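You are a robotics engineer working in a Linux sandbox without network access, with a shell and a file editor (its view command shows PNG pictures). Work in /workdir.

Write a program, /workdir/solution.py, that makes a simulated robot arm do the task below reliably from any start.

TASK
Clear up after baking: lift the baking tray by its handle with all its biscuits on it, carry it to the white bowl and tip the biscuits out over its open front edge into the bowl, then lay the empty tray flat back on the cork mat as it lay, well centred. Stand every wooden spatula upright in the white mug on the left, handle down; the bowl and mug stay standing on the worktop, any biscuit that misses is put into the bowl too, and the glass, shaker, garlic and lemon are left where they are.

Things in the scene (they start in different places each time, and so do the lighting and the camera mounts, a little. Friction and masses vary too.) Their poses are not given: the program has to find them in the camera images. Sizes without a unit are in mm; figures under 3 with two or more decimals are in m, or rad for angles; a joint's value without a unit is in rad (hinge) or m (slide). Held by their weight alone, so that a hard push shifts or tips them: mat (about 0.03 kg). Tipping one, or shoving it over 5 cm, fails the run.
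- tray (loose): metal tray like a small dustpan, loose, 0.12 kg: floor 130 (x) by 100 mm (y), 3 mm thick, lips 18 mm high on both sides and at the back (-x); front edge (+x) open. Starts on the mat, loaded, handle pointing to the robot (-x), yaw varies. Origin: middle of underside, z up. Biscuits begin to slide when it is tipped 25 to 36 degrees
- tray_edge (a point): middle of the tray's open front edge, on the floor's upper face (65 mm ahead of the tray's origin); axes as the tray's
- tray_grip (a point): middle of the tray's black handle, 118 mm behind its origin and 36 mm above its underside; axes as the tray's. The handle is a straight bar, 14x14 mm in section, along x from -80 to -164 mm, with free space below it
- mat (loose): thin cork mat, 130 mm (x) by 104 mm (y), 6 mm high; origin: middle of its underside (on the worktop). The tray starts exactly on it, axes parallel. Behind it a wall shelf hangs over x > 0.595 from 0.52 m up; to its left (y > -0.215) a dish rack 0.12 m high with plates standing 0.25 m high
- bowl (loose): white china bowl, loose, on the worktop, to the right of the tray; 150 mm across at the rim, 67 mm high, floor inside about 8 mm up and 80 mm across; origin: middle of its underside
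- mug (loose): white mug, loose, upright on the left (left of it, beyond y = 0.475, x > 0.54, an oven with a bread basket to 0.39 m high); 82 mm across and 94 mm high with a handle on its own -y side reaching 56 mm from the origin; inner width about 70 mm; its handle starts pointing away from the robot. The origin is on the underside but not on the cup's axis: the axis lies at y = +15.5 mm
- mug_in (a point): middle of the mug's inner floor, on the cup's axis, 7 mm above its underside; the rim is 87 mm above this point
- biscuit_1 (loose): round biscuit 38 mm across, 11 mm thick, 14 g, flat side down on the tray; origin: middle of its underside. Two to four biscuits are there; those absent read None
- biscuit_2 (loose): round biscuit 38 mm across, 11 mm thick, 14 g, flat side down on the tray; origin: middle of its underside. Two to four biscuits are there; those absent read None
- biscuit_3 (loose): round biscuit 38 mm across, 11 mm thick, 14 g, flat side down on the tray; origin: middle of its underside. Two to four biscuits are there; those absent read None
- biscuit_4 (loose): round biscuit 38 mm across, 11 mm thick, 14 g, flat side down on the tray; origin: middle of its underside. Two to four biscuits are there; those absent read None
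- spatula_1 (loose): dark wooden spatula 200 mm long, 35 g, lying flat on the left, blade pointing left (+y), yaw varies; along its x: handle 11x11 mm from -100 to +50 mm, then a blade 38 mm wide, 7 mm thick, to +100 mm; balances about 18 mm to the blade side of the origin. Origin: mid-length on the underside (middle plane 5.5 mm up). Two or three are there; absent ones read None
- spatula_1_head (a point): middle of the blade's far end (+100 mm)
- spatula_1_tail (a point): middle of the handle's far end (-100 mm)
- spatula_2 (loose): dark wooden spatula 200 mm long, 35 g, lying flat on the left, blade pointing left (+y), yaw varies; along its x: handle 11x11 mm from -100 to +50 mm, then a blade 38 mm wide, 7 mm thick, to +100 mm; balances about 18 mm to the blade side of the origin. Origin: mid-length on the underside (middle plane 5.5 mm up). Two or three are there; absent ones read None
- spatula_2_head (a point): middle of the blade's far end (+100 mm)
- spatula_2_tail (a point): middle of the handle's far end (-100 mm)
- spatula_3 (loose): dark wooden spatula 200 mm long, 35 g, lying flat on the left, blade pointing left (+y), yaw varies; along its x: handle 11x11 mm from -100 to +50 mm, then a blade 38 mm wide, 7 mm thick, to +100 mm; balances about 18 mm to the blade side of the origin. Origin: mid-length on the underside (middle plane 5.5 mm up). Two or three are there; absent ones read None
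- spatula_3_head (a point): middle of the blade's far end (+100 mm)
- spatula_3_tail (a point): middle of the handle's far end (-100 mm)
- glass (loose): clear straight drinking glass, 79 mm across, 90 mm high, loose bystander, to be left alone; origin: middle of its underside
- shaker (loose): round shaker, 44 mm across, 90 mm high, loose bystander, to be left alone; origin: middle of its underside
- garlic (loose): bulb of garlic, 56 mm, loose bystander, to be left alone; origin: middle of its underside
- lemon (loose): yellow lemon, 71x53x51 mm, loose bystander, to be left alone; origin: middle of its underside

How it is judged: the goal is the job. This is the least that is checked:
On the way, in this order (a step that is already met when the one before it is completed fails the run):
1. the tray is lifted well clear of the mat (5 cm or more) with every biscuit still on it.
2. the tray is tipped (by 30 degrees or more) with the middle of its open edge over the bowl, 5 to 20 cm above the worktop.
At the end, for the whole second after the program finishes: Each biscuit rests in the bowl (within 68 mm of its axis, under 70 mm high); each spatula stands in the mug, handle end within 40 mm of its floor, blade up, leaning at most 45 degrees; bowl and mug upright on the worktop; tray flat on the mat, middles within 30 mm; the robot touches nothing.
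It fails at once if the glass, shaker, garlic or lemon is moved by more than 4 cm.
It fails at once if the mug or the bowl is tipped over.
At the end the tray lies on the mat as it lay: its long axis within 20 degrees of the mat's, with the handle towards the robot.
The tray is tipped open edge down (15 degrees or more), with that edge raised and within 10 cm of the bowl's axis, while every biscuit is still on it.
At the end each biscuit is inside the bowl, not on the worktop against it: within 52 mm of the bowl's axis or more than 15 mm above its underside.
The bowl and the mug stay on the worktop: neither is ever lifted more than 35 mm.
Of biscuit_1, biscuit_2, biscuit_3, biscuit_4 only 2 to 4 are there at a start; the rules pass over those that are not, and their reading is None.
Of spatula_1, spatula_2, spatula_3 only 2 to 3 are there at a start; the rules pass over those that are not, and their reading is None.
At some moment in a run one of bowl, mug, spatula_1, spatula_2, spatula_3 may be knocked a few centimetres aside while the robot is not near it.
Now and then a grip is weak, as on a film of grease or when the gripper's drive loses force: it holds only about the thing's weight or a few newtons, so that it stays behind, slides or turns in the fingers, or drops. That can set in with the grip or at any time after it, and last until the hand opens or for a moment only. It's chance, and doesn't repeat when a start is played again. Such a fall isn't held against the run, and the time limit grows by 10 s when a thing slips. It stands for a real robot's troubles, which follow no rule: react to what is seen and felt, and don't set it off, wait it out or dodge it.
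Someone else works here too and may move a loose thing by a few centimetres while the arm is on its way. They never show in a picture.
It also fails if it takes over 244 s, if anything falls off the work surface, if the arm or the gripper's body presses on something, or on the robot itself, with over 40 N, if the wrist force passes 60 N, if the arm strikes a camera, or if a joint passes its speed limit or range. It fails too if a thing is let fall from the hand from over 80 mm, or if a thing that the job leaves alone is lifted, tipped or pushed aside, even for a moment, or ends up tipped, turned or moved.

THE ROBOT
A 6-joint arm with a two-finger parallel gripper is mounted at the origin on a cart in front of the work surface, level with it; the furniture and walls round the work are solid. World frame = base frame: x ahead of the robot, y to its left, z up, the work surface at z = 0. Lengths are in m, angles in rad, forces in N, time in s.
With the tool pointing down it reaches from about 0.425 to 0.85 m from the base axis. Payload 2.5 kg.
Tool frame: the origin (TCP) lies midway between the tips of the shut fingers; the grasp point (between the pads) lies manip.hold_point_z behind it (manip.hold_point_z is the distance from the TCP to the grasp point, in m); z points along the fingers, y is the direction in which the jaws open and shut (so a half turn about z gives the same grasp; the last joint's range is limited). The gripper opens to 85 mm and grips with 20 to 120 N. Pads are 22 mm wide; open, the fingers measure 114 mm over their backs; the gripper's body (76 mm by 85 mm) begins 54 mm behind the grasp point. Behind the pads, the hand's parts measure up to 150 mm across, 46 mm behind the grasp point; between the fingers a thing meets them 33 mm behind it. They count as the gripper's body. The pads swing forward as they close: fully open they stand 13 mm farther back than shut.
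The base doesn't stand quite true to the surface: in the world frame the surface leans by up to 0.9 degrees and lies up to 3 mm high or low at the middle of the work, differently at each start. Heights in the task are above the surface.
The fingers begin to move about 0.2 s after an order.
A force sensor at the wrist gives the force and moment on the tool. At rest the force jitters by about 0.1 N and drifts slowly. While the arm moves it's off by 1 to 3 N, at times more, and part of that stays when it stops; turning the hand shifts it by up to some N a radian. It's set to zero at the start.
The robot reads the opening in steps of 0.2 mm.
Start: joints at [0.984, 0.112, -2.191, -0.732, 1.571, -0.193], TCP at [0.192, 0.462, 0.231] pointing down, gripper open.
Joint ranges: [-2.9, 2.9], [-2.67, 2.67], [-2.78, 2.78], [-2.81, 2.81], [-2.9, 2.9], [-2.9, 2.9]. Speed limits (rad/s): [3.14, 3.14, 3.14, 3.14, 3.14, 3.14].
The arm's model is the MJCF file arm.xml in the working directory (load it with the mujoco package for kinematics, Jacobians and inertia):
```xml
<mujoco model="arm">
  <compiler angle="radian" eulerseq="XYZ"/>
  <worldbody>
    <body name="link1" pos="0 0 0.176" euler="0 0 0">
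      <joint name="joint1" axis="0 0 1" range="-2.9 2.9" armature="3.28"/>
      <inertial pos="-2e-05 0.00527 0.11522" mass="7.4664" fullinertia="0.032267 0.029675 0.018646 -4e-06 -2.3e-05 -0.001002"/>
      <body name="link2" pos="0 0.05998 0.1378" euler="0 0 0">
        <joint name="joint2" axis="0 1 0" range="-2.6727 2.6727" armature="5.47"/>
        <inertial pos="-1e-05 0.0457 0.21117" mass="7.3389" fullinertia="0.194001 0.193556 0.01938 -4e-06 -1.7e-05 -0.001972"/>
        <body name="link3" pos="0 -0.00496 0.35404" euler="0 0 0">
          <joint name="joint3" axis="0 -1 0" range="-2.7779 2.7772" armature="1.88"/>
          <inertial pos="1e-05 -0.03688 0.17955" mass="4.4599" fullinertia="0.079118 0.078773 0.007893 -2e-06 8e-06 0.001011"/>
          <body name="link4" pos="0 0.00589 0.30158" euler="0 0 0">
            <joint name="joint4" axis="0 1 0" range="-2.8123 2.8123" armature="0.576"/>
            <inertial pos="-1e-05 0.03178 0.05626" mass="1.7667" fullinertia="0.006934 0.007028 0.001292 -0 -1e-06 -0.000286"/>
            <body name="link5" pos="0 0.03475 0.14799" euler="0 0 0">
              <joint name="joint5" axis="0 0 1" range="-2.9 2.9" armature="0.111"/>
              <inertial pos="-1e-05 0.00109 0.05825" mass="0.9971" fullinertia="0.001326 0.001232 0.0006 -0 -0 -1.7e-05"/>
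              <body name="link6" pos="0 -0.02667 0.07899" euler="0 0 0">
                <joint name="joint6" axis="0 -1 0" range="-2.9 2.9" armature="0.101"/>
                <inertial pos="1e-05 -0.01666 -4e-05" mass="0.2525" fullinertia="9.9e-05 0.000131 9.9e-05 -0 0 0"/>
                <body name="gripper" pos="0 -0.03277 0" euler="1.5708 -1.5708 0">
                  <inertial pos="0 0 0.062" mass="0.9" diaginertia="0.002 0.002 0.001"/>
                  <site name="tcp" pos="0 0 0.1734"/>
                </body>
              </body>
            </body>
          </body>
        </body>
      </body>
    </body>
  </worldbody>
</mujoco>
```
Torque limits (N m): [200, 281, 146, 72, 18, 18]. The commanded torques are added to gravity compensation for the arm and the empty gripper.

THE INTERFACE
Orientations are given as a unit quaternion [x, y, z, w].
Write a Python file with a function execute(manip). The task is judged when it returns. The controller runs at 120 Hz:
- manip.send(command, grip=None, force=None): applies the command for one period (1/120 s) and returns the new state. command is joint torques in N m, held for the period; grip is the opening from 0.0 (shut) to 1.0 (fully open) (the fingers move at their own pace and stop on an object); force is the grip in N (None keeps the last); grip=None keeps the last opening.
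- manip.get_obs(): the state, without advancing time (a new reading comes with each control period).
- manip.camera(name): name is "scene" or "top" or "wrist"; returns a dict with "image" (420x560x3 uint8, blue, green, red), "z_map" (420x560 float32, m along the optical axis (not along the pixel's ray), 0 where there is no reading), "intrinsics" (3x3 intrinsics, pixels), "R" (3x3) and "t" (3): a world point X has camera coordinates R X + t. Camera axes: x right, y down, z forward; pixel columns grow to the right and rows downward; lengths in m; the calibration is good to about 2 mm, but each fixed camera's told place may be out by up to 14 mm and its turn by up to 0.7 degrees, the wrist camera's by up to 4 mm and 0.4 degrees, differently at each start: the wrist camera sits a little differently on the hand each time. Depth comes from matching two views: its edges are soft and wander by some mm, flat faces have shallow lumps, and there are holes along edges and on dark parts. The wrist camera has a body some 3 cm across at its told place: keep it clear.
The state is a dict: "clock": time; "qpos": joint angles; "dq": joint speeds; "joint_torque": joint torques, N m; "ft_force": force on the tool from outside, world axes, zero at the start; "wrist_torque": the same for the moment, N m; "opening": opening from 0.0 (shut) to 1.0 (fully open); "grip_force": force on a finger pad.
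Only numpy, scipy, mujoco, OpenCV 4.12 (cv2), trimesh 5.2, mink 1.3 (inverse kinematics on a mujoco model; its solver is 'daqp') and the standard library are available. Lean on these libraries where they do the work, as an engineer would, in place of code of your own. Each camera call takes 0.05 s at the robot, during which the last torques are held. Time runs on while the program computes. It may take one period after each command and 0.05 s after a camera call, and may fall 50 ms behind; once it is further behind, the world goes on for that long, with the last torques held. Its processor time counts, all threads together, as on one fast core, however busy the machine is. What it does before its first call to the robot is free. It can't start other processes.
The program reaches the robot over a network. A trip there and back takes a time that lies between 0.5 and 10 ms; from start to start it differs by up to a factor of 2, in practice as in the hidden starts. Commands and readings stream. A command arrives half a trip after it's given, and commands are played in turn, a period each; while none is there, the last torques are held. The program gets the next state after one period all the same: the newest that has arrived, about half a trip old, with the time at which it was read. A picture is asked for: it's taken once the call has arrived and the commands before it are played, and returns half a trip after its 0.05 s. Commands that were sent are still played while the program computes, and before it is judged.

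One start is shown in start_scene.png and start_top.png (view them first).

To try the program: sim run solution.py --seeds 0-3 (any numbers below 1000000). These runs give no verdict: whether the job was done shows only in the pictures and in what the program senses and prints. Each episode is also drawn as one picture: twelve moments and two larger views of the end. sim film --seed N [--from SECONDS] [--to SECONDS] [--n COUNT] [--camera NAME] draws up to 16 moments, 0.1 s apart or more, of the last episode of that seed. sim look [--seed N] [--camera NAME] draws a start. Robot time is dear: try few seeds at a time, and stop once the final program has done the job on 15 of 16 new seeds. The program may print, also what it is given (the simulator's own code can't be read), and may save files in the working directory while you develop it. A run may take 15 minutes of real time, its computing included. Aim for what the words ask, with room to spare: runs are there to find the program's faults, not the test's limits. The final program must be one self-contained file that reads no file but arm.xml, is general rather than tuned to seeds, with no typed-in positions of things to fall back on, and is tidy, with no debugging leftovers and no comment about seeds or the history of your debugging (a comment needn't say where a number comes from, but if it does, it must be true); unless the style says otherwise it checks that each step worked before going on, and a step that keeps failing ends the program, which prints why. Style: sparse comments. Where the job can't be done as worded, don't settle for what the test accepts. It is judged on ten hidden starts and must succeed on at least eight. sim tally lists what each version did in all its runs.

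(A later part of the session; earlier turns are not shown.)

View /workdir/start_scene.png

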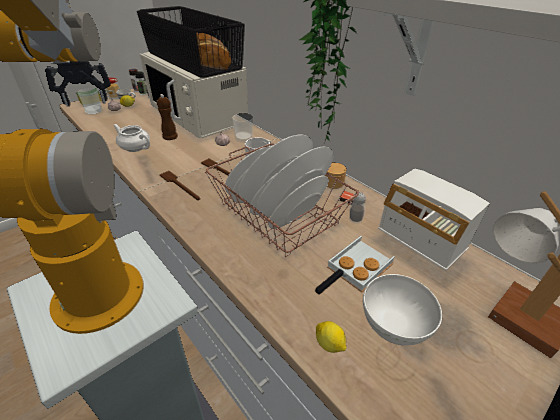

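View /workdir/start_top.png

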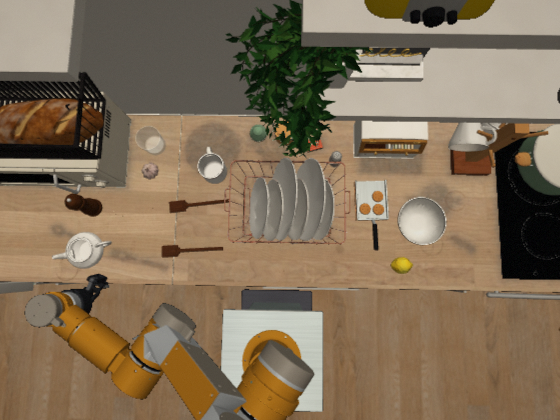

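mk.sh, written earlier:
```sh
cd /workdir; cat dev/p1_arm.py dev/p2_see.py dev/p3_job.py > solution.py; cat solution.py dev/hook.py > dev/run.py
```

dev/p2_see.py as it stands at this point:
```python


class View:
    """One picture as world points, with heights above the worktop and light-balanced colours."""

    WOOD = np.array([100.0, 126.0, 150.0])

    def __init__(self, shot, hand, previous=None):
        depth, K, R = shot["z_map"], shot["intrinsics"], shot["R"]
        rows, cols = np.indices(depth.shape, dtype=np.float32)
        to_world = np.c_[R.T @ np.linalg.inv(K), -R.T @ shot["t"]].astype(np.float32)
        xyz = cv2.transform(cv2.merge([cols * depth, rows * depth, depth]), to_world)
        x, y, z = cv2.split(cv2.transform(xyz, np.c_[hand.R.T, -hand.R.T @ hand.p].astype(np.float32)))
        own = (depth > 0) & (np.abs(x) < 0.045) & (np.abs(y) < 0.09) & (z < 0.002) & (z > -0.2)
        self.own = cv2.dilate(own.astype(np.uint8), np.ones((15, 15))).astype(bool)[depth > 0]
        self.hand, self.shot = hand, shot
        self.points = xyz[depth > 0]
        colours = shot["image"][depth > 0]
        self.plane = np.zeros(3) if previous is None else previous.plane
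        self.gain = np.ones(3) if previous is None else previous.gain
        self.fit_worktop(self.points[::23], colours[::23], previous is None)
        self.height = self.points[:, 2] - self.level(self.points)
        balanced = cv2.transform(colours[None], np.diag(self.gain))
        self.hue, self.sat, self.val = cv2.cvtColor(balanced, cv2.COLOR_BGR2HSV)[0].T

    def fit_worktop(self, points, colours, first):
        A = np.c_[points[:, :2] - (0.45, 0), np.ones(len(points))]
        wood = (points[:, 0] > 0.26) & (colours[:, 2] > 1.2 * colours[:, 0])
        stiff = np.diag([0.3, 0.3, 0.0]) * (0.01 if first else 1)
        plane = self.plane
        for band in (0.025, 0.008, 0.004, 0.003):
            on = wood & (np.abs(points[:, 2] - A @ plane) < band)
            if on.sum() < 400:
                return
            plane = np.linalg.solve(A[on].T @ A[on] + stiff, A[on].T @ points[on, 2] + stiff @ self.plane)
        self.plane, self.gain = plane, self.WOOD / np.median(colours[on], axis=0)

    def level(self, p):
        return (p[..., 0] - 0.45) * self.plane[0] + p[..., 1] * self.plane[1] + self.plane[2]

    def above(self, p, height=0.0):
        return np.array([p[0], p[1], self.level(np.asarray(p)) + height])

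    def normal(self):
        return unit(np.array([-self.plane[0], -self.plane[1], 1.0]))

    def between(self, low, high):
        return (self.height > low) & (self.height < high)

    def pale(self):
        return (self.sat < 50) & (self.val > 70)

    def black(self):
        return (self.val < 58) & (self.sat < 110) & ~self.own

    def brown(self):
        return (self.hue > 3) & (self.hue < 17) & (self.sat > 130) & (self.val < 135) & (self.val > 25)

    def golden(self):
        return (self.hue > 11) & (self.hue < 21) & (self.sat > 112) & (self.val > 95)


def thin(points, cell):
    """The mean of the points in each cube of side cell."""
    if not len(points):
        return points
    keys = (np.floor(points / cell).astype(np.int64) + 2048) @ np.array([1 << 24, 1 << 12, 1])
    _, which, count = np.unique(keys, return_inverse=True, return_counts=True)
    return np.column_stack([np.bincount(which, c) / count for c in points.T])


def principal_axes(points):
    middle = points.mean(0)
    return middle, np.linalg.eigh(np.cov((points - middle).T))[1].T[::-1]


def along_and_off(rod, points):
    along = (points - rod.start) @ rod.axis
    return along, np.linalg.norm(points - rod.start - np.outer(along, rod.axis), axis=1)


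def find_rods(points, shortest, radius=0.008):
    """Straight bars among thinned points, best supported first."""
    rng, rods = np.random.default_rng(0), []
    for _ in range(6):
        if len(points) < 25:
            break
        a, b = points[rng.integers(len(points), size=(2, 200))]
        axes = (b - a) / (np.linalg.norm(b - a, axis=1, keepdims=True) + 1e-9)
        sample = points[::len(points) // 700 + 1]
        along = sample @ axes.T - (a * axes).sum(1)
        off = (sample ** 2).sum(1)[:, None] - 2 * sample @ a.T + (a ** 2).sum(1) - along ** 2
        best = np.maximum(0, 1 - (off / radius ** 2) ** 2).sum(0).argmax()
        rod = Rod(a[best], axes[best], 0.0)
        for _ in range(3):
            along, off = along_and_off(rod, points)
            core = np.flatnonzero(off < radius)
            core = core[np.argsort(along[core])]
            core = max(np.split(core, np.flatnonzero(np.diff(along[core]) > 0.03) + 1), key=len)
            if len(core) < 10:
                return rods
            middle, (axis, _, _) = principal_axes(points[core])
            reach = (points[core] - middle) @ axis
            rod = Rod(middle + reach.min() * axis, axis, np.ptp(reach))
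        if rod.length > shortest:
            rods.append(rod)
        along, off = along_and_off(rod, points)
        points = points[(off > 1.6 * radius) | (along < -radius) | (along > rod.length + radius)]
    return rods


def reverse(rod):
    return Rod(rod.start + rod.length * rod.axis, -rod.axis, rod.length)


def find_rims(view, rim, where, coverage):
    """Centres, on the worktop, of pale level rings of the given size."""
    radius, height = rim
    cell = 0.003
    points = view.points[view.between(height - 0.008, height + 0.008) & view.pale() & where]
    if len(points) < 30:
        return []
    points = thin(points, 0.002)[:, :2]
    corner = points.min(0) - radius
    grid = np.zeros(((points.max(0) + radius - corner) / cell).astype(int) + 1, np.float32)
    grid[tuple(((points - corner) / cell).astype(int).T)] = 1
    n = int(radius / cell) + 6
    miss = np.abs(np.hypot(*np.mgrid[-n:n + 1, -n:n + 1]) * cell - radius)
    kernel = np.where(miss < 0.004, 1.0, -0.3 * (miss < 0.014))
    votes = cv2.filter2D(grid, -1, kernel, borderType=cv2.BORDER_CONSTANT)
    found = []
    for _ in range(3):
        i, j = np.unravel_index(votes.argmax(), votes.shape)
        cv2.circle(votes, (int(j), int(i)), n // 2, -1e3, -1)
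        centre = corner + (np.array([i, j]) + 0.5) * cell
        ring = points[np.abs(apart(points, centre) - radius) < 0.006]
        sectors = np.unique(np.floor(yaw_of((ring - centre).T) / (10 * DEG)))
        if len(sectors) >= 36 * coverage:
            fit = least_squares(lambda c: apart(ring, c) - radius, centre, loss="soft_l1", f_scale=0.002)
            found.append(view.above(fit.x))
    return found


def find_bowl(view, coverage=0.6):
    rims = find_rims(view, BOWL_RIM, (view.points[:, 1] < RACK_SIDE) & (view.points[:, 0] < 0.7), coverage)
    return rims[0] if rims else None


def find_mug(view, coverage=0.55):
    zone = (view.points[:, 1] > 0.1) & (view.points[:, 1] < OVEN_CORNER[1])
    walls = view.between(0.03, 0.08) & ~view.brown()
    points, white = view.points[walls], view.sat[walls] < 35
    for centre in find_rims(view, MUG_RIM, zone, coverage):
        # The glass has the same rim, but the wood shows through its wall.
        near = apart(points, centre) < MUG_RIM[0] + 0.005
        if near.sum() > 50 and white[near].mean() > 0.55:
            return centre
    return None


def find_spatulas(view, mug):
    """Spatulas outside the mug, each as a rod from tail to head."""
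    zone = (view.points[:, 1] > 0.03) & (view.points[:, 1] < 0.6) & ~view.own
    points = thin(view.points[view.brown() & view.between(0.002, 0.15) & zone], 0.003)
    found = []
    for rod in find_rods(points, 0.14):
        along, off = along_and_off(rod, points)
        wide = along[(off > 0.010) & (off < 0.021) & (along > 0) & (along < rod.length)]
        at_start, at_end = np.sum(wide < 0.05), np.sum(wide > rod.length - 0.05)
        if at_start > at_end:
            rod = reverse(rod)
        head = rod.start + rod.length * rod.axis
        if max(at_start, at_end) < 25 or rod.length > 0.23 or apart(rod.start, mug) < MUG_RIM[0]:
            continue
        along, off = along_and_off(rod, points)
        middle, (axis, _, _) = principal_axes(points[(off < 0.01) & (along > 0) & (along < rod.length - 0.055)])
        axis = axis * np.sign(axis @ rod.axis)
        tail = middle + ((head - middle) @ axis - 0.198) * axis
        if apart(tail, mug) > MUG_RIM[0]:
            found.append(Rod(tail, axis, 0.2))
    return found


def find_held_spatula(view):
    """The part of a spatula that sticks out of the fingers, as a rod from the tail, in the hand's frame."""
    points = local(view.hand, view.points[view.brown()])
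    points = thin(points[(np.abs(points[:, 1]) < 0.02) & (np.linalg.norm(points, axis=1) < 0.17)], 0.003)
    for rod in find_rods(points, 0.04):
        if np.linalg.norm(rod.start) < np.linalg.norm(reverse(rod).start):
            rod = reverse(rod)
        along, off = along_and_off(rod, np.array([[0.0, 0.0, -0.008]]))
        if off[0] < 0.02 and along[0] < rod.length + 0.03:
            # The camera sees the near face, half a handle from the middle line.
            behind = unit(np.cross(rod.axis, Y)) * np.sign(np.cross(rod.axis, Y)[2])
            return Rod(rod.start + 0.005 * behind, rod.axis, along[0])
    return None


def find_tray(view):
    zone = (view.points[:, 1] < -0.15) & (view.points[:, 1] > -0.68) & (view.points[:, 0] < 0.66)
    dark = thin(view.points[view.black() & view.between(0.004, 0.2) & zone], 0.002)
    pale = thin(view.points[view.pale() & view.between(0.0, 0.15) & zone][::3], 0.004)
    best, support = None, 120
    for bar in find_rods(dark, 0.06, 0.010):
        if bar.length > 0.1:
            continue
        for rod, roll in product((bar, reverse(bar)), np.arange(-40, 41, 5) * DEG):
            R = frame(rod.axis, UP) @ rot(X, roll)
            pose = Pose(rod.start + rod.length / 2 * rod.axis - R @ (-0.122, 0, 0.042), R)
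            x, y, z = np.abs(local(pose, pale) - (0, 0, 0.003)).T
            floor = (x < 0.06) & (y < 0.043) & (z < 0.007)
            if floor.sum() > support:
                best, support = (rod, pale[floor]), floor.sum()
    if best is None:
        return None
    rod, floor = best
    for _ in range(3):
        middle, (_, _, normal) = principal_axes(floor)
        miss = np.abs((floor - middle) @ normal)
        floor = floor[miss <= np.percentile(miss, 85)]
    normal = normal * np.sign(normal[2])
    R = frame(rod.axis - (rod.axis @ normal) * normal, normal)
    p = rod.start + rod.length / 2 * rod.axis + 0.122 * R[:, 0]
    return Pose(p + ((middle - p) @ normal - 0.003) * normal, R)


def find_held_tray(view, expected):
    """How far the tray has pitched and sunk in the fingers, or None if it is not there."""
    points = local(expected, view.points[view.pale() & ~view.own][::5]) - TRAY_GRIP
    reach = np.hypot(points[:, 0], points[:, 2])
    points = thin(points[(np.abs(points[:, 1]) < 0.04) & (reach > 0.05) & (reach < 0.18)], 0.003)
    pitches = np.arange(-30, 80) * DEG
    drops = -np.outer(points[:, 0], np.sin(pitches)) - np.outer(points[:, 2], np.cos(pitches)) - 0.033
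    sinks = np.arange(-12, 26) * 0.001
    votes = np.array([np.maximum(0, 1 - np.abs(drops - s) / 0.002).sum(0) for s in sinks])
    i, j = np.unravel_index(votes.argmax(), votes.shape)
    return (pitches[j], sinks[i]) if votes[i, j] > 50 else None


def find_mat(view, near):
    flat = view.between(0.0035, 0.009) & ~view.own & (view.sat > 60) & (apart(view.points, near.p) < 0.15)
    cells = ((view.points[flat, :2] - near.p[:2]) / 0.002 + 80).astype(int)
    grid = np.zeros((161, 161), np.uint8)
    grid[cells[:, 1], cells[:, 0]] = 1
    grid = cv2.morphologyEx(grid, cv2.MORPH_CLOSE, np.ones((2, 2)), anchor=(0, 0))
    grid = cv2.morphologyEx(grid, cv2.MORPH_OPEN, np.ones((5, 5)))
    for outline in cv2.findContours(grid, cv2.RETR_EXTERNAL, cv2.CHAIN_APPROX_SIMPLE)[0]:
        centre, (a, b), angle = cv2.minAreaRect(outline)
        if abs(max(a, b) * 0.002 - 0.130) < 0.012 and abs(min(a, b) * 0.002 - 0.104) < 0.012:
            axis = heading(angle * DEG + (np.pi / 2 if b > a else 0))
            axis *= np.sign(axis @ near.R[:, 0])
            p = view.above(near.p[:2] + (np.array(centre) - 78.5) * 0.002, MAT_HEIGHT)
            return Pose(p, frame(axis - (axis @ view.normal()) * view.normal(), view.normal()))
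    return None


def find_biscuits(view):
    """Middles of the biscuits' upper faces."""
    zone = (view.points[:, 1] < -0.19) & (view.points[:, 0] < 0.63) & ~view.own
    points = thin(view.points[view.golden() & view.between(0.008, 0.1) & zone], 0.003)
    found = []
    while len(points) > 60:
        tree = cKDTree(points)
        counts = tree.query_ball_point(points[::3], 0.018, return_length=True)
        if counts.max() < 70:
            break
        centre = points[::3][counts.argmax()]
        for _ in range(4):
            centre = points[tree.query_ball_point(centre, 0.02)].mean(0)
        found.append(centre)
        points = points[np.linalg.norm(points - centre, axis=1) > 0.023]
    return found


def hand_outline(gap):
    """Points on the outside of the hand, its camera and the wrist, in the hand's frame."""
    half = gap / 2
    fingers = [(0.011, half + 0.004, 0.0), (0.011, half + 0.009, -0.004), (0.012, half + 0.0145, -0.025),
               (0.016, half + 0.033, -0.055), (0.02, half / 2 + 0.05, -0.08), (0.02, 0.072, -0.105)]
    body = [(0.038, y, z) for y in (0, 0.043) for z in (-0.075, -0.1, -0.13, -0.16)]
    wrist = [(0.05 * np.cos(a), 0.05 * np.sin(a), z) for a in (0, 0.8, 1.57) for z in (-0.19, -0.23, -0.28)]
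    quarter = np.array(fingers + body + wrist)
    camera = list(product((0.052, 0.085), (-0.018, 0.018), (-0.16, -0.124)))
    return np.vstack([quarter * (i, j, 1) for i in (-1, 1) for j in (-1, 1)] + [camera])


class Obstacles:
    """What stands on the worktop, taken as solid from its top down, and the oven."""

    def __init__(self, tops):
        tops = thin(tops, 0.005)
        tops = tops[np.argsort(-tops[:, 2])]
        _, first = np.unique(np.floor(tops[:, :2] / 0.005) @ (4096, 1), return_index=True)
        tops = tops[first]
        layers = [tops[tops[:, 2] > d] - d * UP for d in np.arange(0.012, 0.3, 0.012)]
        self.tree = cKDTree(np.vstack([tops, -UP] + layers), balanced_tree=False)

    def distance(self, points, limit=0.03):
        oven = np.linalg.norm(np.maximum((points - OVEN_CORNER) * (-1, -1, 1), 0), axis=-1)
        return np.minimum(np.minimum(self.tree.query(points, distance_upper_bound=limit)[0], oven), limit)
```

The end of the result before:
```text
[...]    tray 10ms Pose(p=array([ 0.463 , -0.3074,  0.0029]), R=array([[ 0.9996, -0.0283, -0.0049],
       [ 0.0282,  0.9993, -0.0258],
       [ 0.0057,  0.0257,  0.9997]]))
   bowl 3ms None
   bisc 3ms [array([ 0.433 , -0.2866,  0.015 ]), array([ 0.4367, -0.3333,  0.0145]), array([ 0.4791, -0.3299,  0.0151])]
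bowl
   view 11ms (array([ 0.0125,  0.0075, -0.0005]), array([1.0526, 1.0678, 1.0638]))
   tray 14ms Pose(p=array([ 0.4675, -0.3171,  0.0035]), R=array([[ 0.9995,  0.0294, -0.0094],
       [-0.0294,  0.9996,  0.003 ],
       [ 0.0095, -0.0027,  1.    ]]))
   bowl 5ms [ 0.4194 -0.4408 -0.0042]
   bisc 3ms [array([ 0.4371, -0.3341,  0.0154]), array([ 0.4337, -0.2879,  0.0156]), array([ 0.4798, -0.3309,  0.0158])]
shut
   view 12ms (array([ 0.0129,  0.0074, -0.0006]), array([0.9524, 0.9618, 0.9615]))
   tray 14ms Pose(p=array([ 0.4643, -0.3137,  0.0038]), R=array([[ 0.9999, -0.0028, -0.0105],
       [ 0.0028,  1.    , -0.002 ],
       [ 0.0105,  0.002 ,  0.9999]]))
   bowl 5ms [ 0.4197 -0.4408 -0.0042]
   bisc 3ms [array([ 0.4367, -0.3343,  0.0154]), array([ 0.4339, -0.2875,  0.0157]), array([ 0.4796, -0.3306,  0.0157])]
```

```bash
cd /workdir; cat > dev/ed.py <<'E'
def rep(f,a,b):
    f='/workdir/dev/'+f;s=open(f).read();assert s.count(a)==1,(s.count(a),a);open(f,'w').write(s.replace(a,b))
def between(f,a,b,new):
    f='/workdir/dev/'+f;s=open(f).read();i=s.index(a);j=s.index(b,i) if b else len(s);open(f,'w').write(s[:i]+new+s[j:])
E
cd dev; python - <<'E'
from ed import *
between('p2_see.py',"        head = rod.start + rod.length * rod.axis\n","        if apart(tail, mug)","""        if max(at_start, at_end) < 25 or rod.length > 0.23:
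            continue
        along, off = along_and_off(rod, points)
        shoulder = np.percentile(along[(off > 0.011) & (off < 0.021) & (np.abs(along - rod.length) < 0.058)], 5)
        middle, (axis, _, _) = principal_axes(points[(off < 0.01) & (along > 0) & (along < shoulder - 0.005)])
        axis = axis * np.sign(axis @ rod.axis)
        tail = middle + ((rod.start + shoulder * rod.axis - middle) @ axis - 0.153) * axis
""")
between('p2_see.py',"    R = frame(rod.axis - (rod.axis @ normal)","def find_held_tray","""    if normal @ view.normal() > np.cos(3 * DEG):
        normal = view.normal()
    grip = rod.start + rod.length / 2 * rod.axis
    grip += ((middle - grip) @ normal - 0.003) * normal
    R = frame(rod.axis - (rod.axis @ normal) * normal, normal)
    x, y, z = local(Pose(grip, R), pale).T
    across = y[(np.abs(x - 0.122) < 0.055) & (np.abs(y) < 0.064) & (z > 0) & (z < 0.023)]
    right, left = np.percentile(across, (2, 98))
    if left - right > 0.092:
        R = R @ rot(UP, (left + right) / 2 / 0.122)
    return Pose(grip + 0.122 * R[:, 0], R)


""")
E
sh mk.sh; cd ..; time sim run dev/run.py --seeds 3
```

```text
seed 3: ran (99.97 s, 0.17 s of it while the program computed)
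  peaks (forces smoothed over 0.04 s; joint_speed as a share of its limit): {'wrist_N': 6.89, 'joint_speed': 0.7}; upsets: ['bowl was moved 25 mm at 4.6 s', 'spatula_3 knocked at 29.9 s']
  printed:
       4.1 s  3 biscuits on the tray
       8.0 s  sag None gap 0.0000 m [-0.018  0.019  0.   ]
       8.0 s  empty the tray: the tray has left the fingers
      14.7 s  sag (np.float64(0.017453292519943295), np.float64(-0.001)) gap 0.0120 m [-0.016  0.149  0.003]
      15.8 s  sag (np.float64(0.017453292519943295), np.float64(-0.001)) gap 0.0120 m [-0.014  0.124  0.002]
      17.6 s  sag (np.float64(0.0), np.float64(0.001)) gap 0.0120 m [0.106 0.039 0.002]
      24.9 s  sag (np.float64(0.03490658503988659), np.float64(-0.001)) gap 0.0120 m [0.071 0.029 0.001]
      24.9 s  mat None None
      26.3 s  sag (np.float64(0.03490658503988659), np.float64(-0.001)) gap 0.0120 m [-0.022  0.102 -0.003]
      28.0 s  laid [0.     0.     0.0005]
      30.6 s  biscuits [array([0.016, 0.01 , 0.024]), array([-0.002, -0.029,  0.026]), array([-0.018,  0.004,  0.02 ])]
      35.0 s  3 spatulas lying, mug [0.591 0.194 0.001]
      35.9 s  plan [-0.009  0.016  0.   ] 120 16 room 0.0235 wall 0.0110
      35.9 s  grasp (0.0108, 0.106, 0.5235987755982988)
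      37.0 s  refined by [-0.0002 -0.0003  0.    ]
      39.2 s  touch [-0.     -0.0004 -0.0044] [-0.     -0.     -0.0043]
      39.9 s  gap 0.0085 f [-0.1  0.6  1.2]
      40.8 s  held [ 0.09   -0.0009  0.0556] [-0.847  0.003 -0.531] 0.110 gap 0.0085
      45.2 s  held [ 0.0884 -0.0008  0.0552] [-0.843  0.003 -0.538] 0.109 gap 0.0085
      45.2 s  mug [-0.0035  0.0016 -0.0002]
      46.3 s  held [ 0.0888 -0.0009  0.0557] [-0.844  0.004 -0.537] 0.109 gap 0.0085
      50.0 s  left -0.0046 f [ 0.2 -0.9  2. ]
      55.7 s  2 spatulas lying, mug [0.591 0.194 0.001]
      56.5 s  plan [0.01  0.016 0.   ] 120 16 room 0.0074 wall 0.0075
      56.5 s  grasp (0.012, 0.118, 0.5235987755982988)
      57.7 s  refined by [-0.0011  0.0008  0.0006]
      60.0 s  touch [-0.     -0.0003 -0.0042] [-0.     -0.     -0.0042]
      60.7 s  gap 0.0085 f [0.3 0.6 0.5]
      61.5 s  held [ 0.1018 -0.0005  0.063 ] [-0.845 -0.003 -0.535] 0.124 gap 0.0085
      66.0 s  held [ 0.1003 -0.0008  0.0622] [-0.845  0.001 -0.535] 0.122 gap 0.0085
      66.0 s  mug [-0.0031  0.0018 -0.0003]
      67.1 s  held [ 0.0993 -0.0007  0.0612] [-0.847  0.001 -0.531] 0.121 gap 0.0085
      70.8 s  left -0.0038 f [-0.2 -0.1  2.3]
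      76.5 s  1 spatulas lying, mug [0.591 0.194 0.001]
      77.4 s  plan [-0.018 -0.006  0.   ] 135 8 room 0.0070 wall 0.0110
      77.4 s  grasp (0.012, 0.118, 0.5235987755982988)
      78.7 s  refined by [-0.0009 -0.0015  0.0017]
      80.9 s  touch [ 0.0001 -0.0003 -0.0045] [-0.     -0.     -0.0045]
      81.7 s  gap 0.0085 f [0.1 0.4 0.4]
      82.5 s  held [ 0.1004 -0.0007  0.0614] [-0.848 -0.001 -0.531] 0.122 gap 0.0085
      87.3 s  held [ 0.099  -0.0008  0.0605] [-0.849  0.002 -0.529] 0.120 gap 0.0085
      87.3 s  mug [-0.0035  0.0012 -0.0003]
      88.5 s  held [ 0.0981 -0.0001  0.0608] [-0.845 -0.005 -0.534] 0.120 gap 0.0085
      92.2 s  left -0.0044 f [0.  0.1 2.6]
      98.2 s  0 spatulas lying, mug [0.591 0.194 0.001]
      98.2 s  done
    record 0
seed 3 drawn, picture: /workdir/pics/film_8_3.png
1 run

real	3m22.780s
user	0m0.032s
sys	0m0.000s
```

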